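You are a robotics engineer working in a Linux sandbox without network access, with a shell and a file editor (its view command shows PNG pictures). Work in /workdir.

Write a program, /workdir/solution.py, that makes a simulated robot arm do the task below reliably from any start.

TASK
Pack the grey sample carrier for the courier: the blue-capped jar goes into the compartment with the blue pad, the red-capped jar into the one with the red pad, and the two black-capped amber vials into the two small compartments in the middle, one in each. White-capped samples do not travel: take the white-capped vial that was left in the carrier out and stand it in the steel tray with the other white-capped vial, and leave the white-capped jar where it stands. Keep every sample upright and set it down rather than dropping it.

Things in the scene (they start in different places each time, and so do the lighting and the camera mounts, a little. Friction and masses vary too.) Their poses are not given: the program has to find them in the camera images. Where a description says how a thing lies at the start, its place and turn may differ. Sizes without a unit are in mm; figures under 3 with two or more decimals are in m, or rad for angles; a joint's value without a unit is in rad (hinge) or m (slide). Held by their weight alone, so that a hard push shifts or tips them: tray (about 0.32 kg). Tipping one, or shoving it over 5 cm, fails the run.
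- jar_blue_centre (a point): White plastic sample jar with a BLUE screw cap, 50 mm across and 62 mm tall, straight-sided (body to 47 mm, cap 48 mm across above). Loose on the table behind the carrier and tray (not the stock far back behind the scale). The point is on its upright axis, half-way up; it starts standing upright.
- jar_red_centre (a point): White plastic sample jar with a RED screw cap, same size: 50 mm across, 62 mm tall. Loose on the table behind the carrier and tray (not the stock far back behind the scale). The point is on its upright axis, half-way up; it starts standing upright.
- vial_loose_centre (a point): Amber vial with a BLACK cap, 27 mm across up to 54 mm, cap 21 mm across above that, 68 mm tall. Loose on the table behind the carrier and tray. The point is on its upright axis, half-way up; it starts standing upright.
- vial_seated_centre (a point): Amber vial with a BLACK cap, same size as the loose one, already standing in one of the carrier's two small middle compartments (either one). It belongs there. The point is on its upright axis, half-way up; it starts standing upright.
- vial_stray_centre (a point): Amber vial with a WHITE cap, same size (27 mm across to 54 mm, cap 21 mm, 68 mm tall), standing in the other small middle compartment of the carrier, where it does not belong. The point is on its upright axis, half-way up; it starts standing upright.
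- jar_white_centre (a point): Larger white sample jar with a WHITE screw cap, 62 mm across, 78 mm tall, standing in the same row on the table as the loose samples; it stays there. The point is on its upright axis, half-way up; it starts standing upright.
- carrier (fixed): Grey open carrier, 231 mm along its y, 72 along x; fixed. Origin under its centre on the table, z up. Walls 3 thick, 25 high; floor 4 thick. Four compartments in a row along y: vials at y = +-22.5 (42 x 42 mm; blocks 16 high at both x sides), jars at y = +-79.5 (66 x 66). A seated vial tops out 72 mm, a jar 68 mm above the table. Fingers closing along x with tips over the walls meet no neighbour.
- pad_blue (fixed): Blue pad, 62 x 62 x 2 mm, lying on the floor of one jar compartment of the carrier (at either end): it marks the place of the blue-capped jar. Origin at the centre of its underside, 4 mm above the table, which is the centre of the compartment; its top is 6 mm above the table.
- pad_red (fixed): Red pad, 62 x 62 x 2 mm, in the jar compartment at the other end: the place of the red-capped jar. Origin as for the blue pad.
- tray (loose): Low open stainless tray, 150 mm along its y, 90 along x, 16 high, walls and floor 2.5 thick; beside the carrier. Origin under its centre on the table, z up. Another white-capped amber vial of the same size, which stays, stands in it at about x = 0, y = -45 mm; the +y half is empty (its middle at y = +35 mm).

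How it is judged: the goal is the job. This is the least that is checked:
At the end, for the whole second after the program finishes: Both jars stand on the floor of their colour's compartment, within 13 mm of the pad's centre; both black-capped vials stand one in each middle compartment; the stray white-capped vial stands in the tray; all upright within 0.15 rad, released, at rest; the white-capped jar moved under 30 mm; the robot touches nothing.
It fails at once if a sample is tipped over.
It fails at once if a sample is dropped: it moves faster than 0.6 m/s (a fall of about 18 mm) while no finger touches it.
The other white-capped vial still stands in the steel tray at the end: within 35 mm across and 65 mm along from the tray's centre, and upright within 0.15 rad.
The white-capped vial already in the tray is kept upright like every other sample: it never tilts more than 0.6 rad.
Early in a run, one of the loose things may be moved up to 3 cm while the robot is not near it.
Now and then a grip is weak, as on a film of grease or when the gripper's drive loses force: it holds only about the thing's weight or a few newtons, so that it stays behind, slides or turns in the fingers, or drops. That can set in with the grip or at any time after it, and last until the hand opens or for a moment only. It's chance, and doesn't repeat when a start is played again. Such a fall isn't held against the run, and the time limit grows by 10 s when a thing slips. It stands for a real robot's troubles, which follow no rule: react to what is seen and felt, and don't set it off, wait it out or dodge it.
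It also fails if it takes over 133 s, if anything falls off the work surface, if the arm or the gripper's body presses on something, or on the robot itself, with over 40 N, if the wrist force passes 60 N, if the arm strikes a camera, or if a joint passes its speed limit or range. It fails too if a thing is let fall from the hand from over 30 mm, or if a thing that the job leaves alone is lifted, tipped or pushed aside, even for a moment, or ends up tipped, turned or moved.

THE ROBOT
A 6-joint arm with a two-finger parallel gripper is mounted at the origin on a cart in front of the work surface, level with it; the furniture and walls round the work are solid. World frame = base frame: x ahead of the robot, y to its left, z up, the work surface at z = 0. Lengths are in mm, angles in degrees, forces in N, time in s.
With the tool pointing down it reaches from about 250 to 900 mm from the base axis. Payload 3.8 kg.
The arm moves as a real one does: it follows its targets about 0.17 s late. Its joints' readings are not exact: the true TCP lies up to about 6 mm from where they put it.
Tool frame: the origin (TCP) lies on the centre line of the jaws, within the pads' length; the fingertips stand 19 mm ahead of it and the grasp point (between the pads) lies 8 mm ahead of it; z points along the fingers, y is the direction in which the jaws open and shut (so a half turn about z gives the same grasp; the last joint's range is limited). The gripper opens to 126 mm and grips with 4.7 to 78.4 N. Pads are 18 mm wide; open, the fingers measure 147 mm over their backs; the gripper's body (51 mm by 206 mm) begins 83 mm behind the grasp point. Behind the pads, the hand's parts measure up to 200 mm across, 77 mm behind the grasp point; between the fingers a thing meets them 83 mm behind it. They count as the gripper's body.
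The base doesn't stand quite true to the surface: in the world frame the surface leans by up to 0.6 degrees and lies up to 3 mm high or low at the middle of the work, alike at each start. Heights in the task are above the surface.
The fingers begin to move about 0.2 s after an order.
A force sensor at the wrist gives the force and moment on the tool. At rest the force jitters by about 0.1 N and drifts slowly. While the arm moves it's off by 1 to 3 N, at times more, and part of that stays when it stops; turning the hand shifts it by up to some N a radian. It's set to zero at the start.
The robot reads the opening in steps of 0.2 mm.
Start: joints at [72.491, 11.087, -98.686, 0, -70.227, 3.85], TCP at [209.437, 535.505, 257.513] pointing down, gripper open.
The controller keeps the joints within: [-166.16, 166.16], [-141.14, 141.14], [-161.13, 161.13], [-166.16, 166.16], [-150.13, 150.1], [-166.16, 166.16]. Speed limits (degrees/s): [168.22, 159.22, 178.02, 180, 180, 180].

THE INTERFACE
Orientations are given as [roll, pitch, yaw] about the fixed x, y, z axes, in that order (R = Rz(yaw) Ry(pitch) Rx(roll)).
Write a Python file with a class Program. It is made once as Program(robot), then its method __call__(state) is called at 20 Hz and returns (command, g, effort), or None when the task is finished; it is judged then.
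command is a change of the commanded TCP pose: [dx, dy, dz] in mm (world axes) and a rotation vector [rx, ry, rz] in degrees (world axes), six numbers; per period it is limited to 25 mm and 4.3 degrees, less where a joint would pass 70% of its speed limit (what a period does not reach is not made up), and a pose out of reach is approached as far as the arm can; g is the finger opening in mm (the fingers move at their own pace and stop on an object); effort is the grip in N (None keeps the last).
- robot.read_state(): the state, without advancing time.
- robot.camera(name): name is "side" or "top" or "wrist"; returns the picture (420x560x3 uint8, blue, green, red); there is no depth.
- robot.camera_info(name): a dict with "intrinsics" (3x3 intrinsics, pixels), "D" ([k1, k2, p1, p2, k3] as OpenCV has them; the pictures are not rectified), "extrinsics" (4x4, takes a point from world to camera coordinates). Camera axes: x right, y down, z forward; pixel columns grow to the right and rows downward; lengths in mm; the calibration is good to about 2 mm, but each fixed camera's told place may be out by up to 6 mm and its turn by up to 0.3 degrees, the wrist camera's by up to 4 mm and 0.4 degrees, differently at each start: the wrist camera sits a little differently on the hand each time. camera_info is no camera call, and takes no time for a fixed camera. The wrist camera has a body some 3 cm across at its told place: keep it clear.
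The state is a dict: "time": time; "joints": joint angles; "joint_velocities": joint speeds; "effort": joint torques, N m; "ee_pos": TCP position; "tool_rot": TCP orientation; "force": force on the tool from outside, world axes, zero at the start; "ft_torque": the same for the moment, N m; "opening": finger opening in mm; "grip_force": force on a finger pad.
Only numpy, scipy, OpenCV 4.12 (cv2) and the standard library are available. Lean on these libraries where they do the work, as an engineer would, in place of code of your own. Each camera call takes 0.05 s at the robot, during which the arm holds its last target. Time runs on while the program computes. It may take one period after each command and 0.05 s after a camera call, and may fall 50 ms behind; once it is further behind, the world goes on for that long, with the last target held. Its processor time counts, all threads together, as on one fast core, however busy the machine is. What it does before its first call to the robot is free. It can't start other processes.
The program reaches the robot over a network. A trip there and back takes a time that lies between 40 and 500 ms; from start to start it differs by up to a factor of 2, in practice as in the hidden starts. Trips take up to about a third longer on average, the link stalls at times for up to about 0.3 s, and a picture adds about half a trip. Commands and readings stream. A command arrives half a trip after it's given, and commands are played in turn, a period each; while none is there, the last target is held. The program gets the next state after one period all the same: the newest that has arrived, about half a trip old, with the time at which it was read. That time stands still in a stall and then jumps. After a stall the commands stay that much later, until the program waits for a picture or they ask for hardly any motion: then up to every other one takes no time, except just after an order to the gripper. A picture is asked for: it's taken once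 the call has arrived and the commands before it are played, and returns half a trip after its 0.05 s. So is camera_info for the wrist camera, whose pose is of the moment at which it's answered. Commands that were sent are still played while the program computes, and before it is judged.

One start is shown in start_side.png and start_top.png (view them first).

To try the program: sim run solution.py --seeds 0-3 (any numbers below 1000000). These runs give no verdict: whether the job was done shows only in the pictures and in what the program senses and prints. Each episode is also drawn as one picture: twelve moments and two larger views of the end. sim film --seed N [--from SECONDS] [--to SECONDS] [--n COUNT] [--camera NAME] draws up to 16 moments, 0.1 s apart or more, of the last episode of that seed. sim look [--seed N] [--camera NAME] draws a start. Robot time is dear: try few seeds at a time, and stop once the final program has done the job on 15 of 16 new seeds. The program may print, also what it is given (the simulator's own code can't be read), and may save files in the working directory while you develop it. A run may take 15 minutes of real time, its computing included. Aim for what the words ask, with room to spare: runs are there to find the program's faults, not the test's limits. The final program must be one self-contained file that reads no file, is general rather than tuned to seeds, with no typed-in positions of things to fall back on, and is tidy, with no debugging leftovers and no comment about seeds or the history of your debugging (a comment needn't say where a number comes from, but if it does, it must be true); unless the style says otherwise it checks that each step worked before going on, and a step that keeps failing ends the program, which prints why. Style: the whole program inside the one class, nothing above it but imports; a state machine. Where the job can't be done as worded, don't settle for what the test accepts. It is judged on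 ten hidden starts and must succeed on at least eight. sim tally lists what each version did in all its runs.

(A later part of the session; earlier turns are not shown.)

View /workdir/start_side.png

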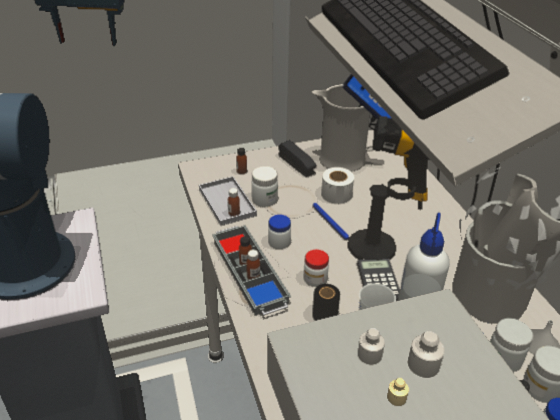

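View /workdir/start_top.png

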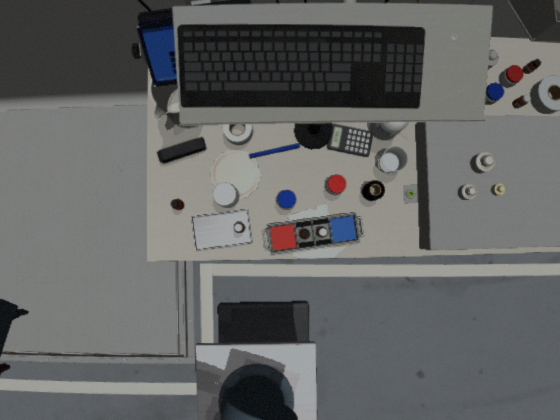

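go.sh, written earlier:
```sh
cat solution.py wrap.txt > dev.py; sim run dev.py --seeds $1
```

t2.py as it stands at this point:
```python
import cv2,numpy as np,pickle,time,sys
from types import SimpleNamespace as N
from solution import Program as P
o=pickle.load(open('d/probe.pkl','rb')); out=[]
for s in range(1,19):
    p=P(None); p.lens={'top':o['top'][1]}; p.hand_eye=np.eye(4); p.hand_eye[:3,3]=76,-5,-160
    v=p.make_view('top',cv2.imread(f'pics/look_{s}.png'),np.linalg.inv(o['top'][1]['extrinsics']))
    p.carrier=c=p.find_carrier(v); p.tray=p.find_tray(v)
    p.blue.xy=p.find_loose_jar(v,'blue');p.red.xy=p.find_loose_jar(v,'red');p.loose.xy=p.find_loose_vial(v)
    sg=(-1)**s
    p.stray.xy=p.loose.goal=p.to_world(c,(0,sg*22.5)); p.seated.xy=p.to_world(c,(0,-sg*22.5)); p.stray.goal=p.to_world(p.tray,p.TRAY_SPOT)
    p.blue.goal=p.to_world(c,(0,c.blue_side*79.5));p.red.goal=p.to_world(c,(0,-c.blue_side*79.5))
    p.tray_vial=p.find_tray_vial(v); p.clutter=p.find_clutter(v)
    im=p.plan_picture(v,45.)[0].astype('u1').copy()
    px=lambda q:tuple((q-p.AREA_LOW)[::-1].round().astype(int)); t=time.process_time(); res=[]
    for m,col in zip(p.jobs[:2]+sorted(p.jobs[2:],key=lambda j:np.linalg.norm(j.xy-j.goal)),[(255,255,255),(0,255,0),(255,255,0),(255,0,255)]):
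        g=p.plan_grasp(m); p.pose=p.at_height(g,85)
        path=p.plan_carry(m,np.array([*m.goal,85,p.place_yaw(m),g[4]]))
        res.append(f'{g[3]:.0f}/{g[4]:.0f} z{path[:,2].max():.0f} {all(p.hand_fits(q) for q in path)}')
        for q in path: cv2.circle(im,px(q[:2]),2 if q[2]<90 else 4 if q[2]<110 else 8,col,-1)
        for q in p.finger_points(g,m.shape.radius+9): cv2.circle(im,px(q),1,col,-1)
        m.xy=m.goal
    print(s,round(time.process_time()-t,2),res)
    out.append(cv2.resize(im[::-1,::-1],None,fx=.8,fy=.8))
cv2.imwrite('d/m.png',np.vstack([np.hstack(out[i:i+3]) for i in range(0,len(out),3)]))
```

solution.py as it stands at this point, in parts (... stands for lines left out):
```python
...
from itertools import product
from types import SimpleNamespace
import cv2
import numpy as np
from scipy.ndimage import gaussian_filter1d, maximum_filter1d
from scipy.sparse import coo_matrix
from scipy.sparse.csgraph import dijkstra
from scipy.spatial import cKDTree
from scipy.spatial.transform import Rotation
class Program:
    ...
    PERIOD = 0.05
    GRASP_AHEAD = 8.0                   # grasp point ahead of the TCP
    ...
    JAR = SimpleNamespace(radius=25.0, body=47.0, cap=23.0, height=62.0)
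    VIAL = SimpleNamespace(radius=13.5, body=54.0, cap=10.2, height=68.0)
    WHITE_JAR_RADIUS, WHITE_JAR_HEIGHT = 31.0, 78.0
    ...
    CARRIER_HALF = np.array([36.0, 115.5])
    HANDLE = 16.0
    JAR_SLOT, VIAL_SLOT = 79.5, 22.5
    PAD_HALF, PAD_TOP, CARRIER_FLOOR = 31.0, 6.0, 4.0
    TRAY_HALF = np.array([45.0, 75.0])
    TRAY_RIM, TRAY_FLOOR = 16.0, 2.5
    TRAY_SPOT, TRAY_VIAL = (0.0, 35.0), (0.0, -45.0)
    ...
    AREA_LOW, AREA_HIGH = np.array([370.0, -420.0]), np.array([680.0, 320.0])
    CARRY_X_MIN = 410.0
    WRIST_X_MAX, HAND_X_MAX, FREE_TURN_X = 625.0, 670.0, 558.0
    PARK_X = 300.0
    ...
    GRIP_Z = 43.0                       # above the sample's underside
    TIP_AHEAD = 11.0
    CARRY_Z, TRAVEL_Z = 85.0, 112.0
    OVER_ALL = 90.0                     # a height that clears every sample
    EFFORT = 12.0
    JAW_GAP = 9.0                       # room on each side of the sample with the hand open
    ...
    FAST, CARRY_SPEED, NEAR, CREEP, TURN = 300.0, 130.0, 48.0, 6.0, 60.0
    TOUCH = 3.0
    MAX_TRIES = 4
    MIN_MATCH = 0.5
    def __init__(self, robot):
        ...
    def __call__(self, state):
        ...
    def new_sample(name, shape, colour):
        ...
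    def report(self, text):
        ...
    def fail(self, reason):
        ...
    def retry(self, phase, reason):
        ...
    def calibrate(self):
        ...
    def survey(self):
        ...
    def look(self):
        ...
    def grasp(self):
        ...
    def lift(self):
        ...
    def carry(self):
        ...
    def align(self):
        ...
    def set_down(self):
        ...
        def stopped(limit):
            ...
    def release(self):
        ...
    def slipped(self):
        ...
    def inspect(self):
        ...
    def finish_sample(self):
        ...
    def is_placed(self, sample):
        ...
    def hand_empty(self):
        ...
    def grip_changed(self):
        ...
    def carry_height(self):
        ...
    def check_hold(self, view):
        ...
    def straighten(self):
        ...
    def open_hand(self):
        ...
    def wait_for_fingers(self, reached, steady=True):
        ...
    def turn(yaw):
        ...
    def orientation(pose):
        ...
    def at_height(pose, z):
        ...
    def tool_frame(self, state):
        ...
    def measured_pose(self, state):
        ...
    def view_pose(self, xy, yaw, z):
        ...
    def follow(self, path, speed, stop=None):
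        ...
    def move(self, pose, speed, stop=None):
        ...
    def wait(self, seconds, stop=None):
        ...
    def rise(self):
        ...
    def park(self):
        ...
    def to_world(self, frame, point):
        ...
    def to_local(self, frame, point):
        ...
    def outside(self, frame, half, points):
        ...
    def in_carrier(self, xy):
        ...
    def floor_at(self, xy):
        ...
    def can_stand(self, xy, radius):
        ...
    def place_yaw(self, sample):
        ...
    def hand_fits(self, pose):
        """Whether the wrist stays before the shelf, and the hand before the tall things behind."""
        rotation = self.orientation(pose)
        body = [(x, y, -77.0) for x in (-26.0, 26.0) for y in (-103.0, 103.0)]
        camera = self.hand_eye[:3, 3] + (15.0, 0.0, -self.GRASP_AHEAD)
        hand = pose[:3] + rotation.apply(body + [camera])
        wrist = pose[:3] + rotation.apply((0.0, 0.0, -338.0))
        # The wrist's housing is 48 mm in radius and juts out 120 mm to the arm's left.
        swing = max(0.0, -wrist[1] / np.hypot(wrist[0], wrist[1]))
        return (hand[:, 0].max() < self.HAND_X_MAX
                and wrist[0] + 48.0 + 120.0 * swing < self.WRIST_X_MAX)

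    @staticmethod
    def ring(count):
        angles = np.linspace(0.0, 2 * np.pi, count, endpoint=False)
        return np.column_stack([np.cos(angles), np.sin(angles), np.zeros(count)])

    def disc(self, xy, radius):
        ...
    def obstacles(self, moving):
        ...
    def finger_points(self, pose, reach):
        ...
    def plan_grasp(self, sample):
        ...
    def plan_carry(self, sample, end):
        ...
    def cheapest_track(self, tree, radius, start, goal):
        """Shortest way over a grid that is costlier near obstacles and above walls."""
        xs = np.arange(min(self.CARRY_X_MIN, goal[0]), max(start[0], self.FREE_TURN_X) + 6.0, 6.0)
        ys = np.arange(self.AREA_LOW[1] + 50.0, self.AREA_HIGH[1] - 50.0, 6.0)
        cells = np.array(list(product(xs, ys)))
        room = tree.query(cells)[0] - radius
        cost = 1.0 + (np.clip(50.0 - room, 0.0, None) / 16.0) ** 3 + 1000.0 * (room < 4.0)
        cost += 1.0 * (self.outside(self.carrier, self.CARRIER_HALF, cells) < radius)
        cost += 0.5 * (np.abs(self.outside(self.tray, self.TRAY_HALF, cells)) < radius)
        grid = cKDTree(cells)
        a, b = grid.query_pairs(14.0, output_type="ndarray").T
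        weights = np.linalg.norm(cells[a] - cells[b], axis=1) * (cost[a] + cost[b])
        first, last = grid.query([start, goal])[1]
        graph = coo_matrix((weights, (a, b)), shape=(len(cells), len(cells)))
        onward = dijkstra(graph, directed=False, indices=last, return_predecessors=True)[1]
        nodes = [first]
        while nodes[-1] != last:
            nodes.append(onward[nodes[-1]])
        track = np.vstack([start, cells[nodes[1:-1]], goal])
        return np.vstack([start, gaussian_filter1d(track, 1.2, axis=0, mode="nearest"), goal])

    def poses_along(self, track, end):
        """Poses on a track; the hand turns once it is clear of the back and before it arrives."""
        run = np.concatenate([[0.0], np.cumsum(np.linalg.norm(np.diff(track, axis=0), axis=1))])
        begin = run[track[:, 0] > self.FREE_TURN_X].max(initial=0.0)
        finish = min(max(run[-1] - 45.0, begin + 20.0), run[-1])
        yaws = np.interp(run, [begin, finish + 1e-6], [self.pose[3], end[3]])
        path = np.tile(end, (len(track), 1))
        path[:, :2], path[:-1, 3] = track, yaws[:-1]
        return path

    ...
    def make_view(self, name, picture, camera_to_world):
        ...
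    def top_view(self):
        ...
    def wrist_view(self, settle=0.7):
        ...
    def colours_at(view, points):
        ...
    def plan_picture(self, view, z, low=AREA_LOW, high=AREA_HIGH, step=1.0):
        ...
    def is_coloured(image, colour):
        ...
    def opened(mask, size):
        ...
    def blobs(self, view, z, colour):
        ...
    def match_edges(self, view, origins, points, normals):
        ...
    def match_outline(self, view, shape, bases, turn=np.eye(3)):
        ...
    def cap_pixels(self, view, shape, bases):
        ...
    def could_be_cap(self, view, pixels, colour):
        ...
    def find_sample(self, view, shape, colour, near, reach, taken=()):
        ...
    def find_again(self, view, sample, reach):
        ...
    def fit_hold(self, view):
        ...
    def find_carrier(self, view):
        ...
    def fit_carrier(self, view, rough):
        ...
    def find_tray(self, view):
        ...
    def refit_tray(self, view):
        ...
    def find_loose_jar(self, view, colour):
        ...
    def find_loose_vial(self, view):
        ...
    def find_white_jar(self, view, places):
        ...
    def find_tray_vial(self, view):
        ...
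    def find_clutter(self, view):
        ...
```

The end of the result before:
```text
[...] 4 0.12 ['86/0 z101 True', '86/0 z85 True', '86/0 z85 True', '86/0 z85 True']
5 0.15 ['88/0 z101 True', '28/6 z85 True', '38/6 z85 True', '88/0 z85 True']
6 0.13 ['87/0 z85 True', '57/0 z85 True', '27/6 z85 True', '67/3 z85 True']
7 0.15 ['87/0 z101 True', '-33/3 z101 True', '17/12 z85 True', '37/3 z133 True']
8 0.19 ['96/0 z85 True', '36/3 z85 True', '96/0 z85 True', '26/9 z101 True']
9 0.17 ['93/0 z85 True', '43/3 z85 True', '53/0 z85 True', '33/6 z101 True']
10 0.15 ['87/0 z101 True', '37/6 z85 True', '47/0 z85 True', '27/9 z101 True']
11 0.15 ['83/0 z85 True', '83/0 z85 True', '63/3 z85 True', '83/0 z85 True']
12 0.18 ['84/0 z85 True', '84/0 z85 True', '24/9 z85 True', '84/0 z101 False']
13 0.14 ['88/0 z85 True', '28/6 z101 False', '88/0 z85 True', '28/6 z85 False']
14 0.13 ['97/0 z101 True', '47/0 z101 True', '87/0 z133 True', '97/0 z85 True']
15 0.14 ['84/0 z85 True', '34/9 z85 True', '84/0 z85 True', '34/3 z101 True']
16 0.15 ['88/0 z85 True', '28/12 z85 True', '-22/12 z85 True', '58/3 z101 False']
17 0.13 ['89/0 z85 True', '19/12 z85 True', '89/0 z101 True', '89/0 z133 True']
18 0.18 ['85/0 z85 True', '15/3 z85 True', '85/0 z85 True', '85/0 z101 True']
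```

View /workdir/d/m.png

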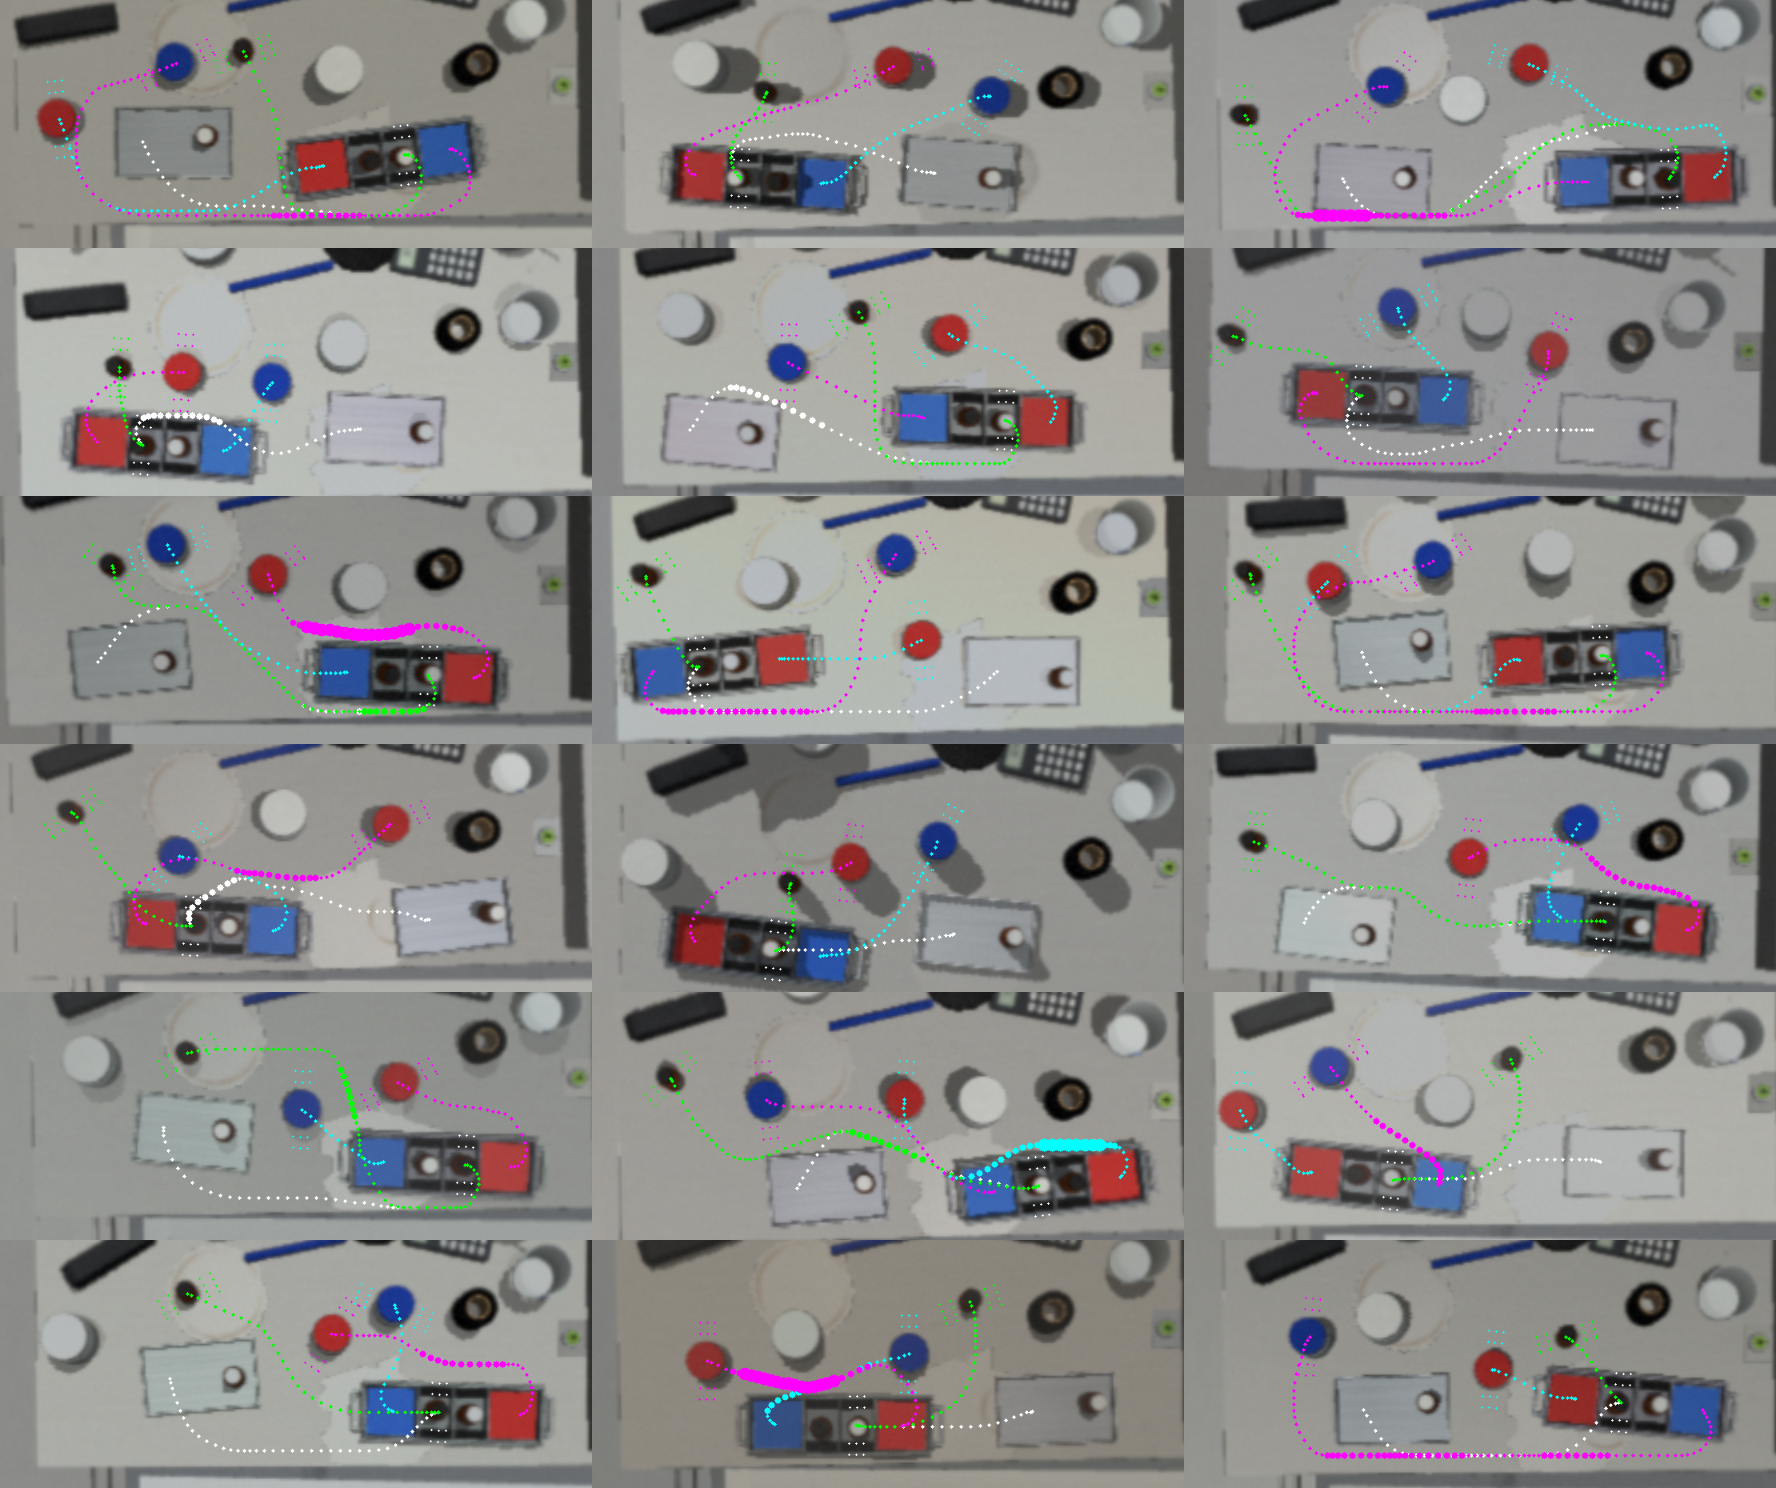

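```bash
cd /workdir; python3 - <<'E'
s=open('solution.py').read()
def R(a,b):
    global s
    assert s.count(a)==1,a
    s=s.replace(a,b)
R('''        wrist = pose[:3] + rotation.apply((0.0, 0.0, -338.0))
        # The wrist's housing is 48 mm in radius and juts out 120 mm to the arm's left.
        swing = max(0.0, -wrist[1] / np.hypot(wrist[0], wrist[1]))
        return (hand[:, 0].max() < self.HAND_X_MAX
                and wrist[0] + 48.0 + 120.0 * swing < self.WRIST_X_MAX)
''','''        wrist = pose[:3] + rotation.apply((0.0, 0.0, -338.0))
        return hand[:, 0].max() < self.HAND_X_MAX and self.wrist_room(wrist[0], wrist[1]) > 0.0

    def wrist_room(self, x, y):
        """Room left for the wrist, whose housing is 48 mm in radius and juts 120 mm to the left."""
        return self.WRIST_X_MAX - x - 48.0 - 120.0 * np.maximum(0.0, -y / np.hypot(x, y))

    def at_back(self, points):
        """Whether the hand is too far back at these points to turn freely."""
        x, y = points.T
        return (x > self.FREE_TURN_X) | (self.wrist_room(x, y) < 0.0)
''')
R("begin = run[track[:, 0] > self.FREE_TURN_X].max(initial=0.0)","begin = run[self.at_back(track)].max(initial=0.0)")
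R("        grid = cKDTree(cells)\n","        cost += 2.0 * self.at_back(cells) + np.clip(self.CARRY_X_MIN + 30.0 - cells[:, 0], 0, None) / 12.0\n        grid = cKDTree(cells)\n")
R('costlier near obstacles and above walls."""','costlier near obstacles, walls and the edges."""')
open('solution.py','w').write(s)
E
sed -i 's/{all(p.hand_fits(q) for q in path)}/{min(p.wrist_room(*(q[:3]+p.orientation(q).apply((0,0,-338.)))[:2]) for q in path):.0f}/' t2.py; python3 t2.py; sh go.sh 1-4
```

```text
1 0.23 ['97/0 z85 47', '17/12 z85 26', '97/0 z85 47', '27/6 z101 7']
2 0.15 ['86/0 z85 65', '86/0 z85 13', '56/9 z85 1', '16/6 z85 1']
3 0.22 ['92/0 z85 3', '92/0 z101 3', '-18/9 z85 5', '52/0 z133 6']
4 0.11 ['86/0 z101 90', '86/0 z85 47', '86/0 z85 61', '86/0 z85 53']
5 0.13 ['88/0 z101 18', '28/6 z101 3', '38/6 z85 1', '88/0 z85 41']
6 0.12 ['87/0 z85 78', '57/0 z85 8', '27/6 z85 5', '67/3 z85 1']
7 0.19 ['87/0 z101 21', '-33/3 z101 0', '17/12 z85 26', '37/3 z133 5']
8 0.13 ['96/0 z85 72', '36/3 z85 12', '96/0 z85 56', '26/9 z101 1']
9 0.21 ['93/0 z85 4', '43/3 z85 0', '53/0 z85 5', '33/6 z133 0']
10 0.15 ['87/0 z101 64', '37/6 z85 12', '47/0 z85 38', '27/9 z101 5']
11 0.13 ['83/0 z85 101', '83/0 z85 72', '63/3 z85 1', '83/0 z85 45']
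12 0.13 ['84/0 z85 70', '84/0 z85 20', '24/9 z85 5', '84/0 z101 2']
13 0.13 ['88/0 z101 2', '28/6 z101 -0', '88/0 z85 32', '28/6 z85 1']
14 0.15 ['97/0 z101 72', '47/0 z101 6', '87/0 z133 17', '97/0 z85 33']
15 0.13 ['84/0 z85 62', '34/9 z85 0', '84/0 z85 46', '34/3 z101 6']
16 0.19 ['88/0 z85 60', '28/12 z85 27', '-22/12 z85 13', '58/3 z101 -5']
17 0.12 ['89/0 z85 59', '19/12 z85 4', '89/0 z101 23', '89/0 z133 45']
18 0.12 ['85/0 z85 49', '15/3 z85 1', '85/0 z85 44', '85/0 z101 19']
seed 1: ran (89.83 s, 0.28 s of it while the program computed)
  peaks (forces smoothed over 0.04 s; joint_speed as a share of its limit): {'wrist_N': 23.71, 'joint_speed': 0.46}
  printed:
    tag 80d6
          fit [ 6.9 -5.5] 1.1 | fit [  6.5 -10.8] 1.3 | find CALI either [-1.8  2. ] 0.76 | find CALI either [-0.5 -2. ] 0.66 | find LOOK white [-0.5 -0.5] 0.89 | grasp [ 456 -209   48   96    0] | hold 3/0 0.72 | zmax 101 | hold 3/0 0.72 | tray [1. 6.] 0.51 | dz -0.9 | find RELE white [0.2 1.2] 0.67
      27.3 s  the stray vial stands in its place, 1.3 mm from the middle
          find LOOK black [3.  3.2] 0.72 | grasp [596  -9  44 -34   6] | hold 4/0 0.85 | zmax 101 | hold 4/0 0.85 | dz 0.8 | find RELE black [0.  1.2] 0.79
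      47.1 s  the loose vial stands in its place, 1.2 mm from the middle
          find LOOK red [-1.  6.] 0.79 | grasp [513 224  44  96   0] | hold 1/0 0.69 | zmax 85 | hold 0/0 0.78 | dz 1.4 | find RELE red [ 0.2 -0.2] 0.71
      66.6 s  the red-capped jar stands in its place, 0.4 mm from the middle
          find LOOK blue [1.  2.8] 0.75 | grasp [572  55  44  46   0] | hold 0/0 0.70 | zmax 133 | hold 0/0 0.78 | dz 1.6 | find RELE blue [ 0.  -0.8] 0.66
      85.6 s  the blue-capped jar stands in its place, 0.8 mm from the middle
          find INSP blue [1.  0.2] 0.57 | find INSP red [-0.5 -1.8] 0.66 | find INSP black [-0.2 -0.2] 0.71 | find INSP black [-0.2 -0.2] 0.74
      88.5 s  the carrier is packed
seed 2: ran (83.9 s, 0.43 s of it while the program computed)
  peaks (forces smoothed over 0.04 s; joint_speed as a share of its limit): {'wrist_N': 27.02, 'joint_speed': 0.35}
  printed:
    tag 9cca
          fit [-3.4 -0.7] -1.4 | fit [ 1.7 -2.6] -1.5 | find CALI either [-2.8 -0.8] 0.83 | find CALI either [-0.2  3.5] 1.02 | find LOOK white [ 0.5 -1. ] 1.17 | grasp [446 131  48  84   0] | hold 3/0 0.95 | zmax 85 | hold 3/0 0.91 | tray [3. 0.] 0.72 | dz 1.8 | find RELE white [0.2 0. ] 0.89
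      24.8 s  the stray vial stands in its place, 0.2 mm from the middle
          find LOOK black [1.2 2.8] 1.02 | grasp [555  94  44  84   0] | hold 2/0 0.87 | zmax 85 | hold 2/0 0.81 | dz -0.3 | find RELE black [-0.5  0.2] 0.85
      42.1 s  the loose vial stands in its place, 0.6 mm from the middle
          find LOOK blue [ 0.5 -2.2] 0.82 | grasp [ 539 -196   44   64    3] | hold -3/0 0.80 | zmax 85 | hold -3/0 0.80 | dz -1.1 | find RELE blue [0. 0.] 0.72
      60.9 s  the blue-capped jar stands in its place, 0.0 mm from the middle
          find LOOK red [ 0.2 -0.5] 0.85 | grasp [590 -45  44  34   6] | hold -2/0 0.82 | zmax 85 | hold -2/0 0.86 | dz -1.0 | find RELE red [-0.2  0.5] 0.77
      79.6 s  the red-capped jar stands in its place, 0.6 mm from the middle
          find INSP blue [-0.8  1.2] 0.71 | find INSP red [-0.2 -0.2] 0.73 | find INSP black [0.2 0. ] 0.86 | find INSP black [0.  0.2] 0.89
      82.5 s  the carrier is packed
seed 3: ran (98.53 s, 0.38 s of it while the program computed)
  peaks (forces smoothed over 0.04 s; joint_speed as a share of its limit): {'wrist_N': 27.44, 'joint_speed': 0.42}
  printed:
    tag c6d7
          fit [4.8 4.5] 2.5 | fit [5.2 3.7] 2.3 | find CALI either [-1.2 -2.2] 0.85 | find CALI either [ 2.5 -0.8] 0.84 | find LOOK white [-0.2  0. ] 0.94 | grasp [ 437 -254   48   91    0] | hold 3/0 0.78 | zmax 101 | hold 3/0 0.76 | tray [0. 8.] 0.45 | dz -1.3 | find RELE white [-0.2  1.5] 0.69
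      27.1 s  the stray vial stands in its place, 1.5 mm from the middle
          find LOOK black [0.2 9.2] 0.92 | grasp [526 247  44  91   0] | hold 5/0 0.92 | zmax 133 | hold 1/0 0.79 | dz 2.2 | find RELE black [-0.2  0.5] 0.80
      46.9 s  the loose vial stands in its place, 0.6 mm from the middle
          find LOOK red [-0.8  0.8] 0.82 | grasp [ 584 -123   44  -19    6]
      57.0 s  the red-capped jar slipped out of the hand
          find LOOK red [ 1.5 -1. ] 0.84 | grasp [ 584 -124   44   -9    6] | hold -2/0 0.73 | zmax 85 | hold -2/0 0.84 | dz 1.2 | find RELE red [1.  0.2] 0.73
      75.0 s  the red-capped jar stands in its place, 1.0 mm from the middle
          find LOOK blue [0.  2.8] 0.92 | grasp [539  61  44  81   0] | hold 1/0 0.74 | zmax 133 | hold -1/0 0.80 | dz 1.2 | find RELE blue [0.  0.5] 0.78
      94.3 s  the blue-capped jar stands in its place, 0.5 mm from the middle
          find INSP blue [ 0.2 -1.8] 0.77 | find INSP red [-1.   0.2] 0.72 | find INSP black [ 0.  -0.8] 0.85 | find INSP black [ 0.  -0.2] 0.85
      97.2 s  the carrier is packed
seed 4: ran (79.51 s, 0.43 s of it while the program computed)
  peaks (forces smoothed over 0.04 s; joint_speed as a share of its limit): {'wrist_N': 28.16, 'joint_speed': 0.34}
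  printed:
    tag 73e6
          fit [9.3 1.2] -3.1 | fit [9.4 0.6] -3.4 | find CALI either [0.5 1.8] 0.82 | find CALI either [-1.2  2.8] 0.87 | find LOOK white [ 0.  -1.2] 1.01 | grasp [450  78  48  84   0] | hold 5/0 0.72 | zmax 85 | hold 2/0 0.72 | tray [ 1. -5.] 0.65 | dz 2.0 | find RELE white [0.2 0.2] 0.63
      23.3 s  the stray vial stands in its place, 0.4 mm from the middle
          find LOOK black [1.8 5.5] 0.90 | grasp [553 153  44  84   0] | hold 3/0 0.87 | zmax 101 | hold 3/0 0.83 | dz 0.4 | find RELE black [0.  0.2] 0.74
      40.6 s  the loose vial stands in its place, 0.2 mm from the middle
          find LOOK blue [ 1.2 -2. ] 0.89 | grasp [518 -27  44  24   0] | hold 1/0 0.67 | zmax 85 | hold -1/0 0.74 | dz 0.2 | find RELE blue [0. 1.] 0.70
      57.7 s  the blue-capped jar stands in its place, 1.0 mm from the middle
          find LOOK red [0.8 0.2] 0.83 | grasp [543  69  44  84   0] | hold 1/0 0.68 | zmax 85 | hold -2/0 0.72 | dz -0.1 | find RELE red [0.  0.8] 0.75
      75.3 s  the red-capped jar stands in its place, 0.8 mm from the middle
          find INSP blue [-0.2  0.5] 0.68 | find INSP red [ 0.  -1.2] 0.73 | find INSP black [-0.2 -0.2] 0.91 | find INSP black [-0.2 -0.5] 0.80
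      78.1 s  the carrier is packed
seed 1 drawn, picture: /workdir/pics/film_9_1.png
seed 2 drawn, picture: /workdir/pics/film_9_2.png
seed 3 drawn, picture: /workdir/pics/film_9_3.png
seed 4 drawn, picture: /workdir/pics/film_9_4.png
4 run
```

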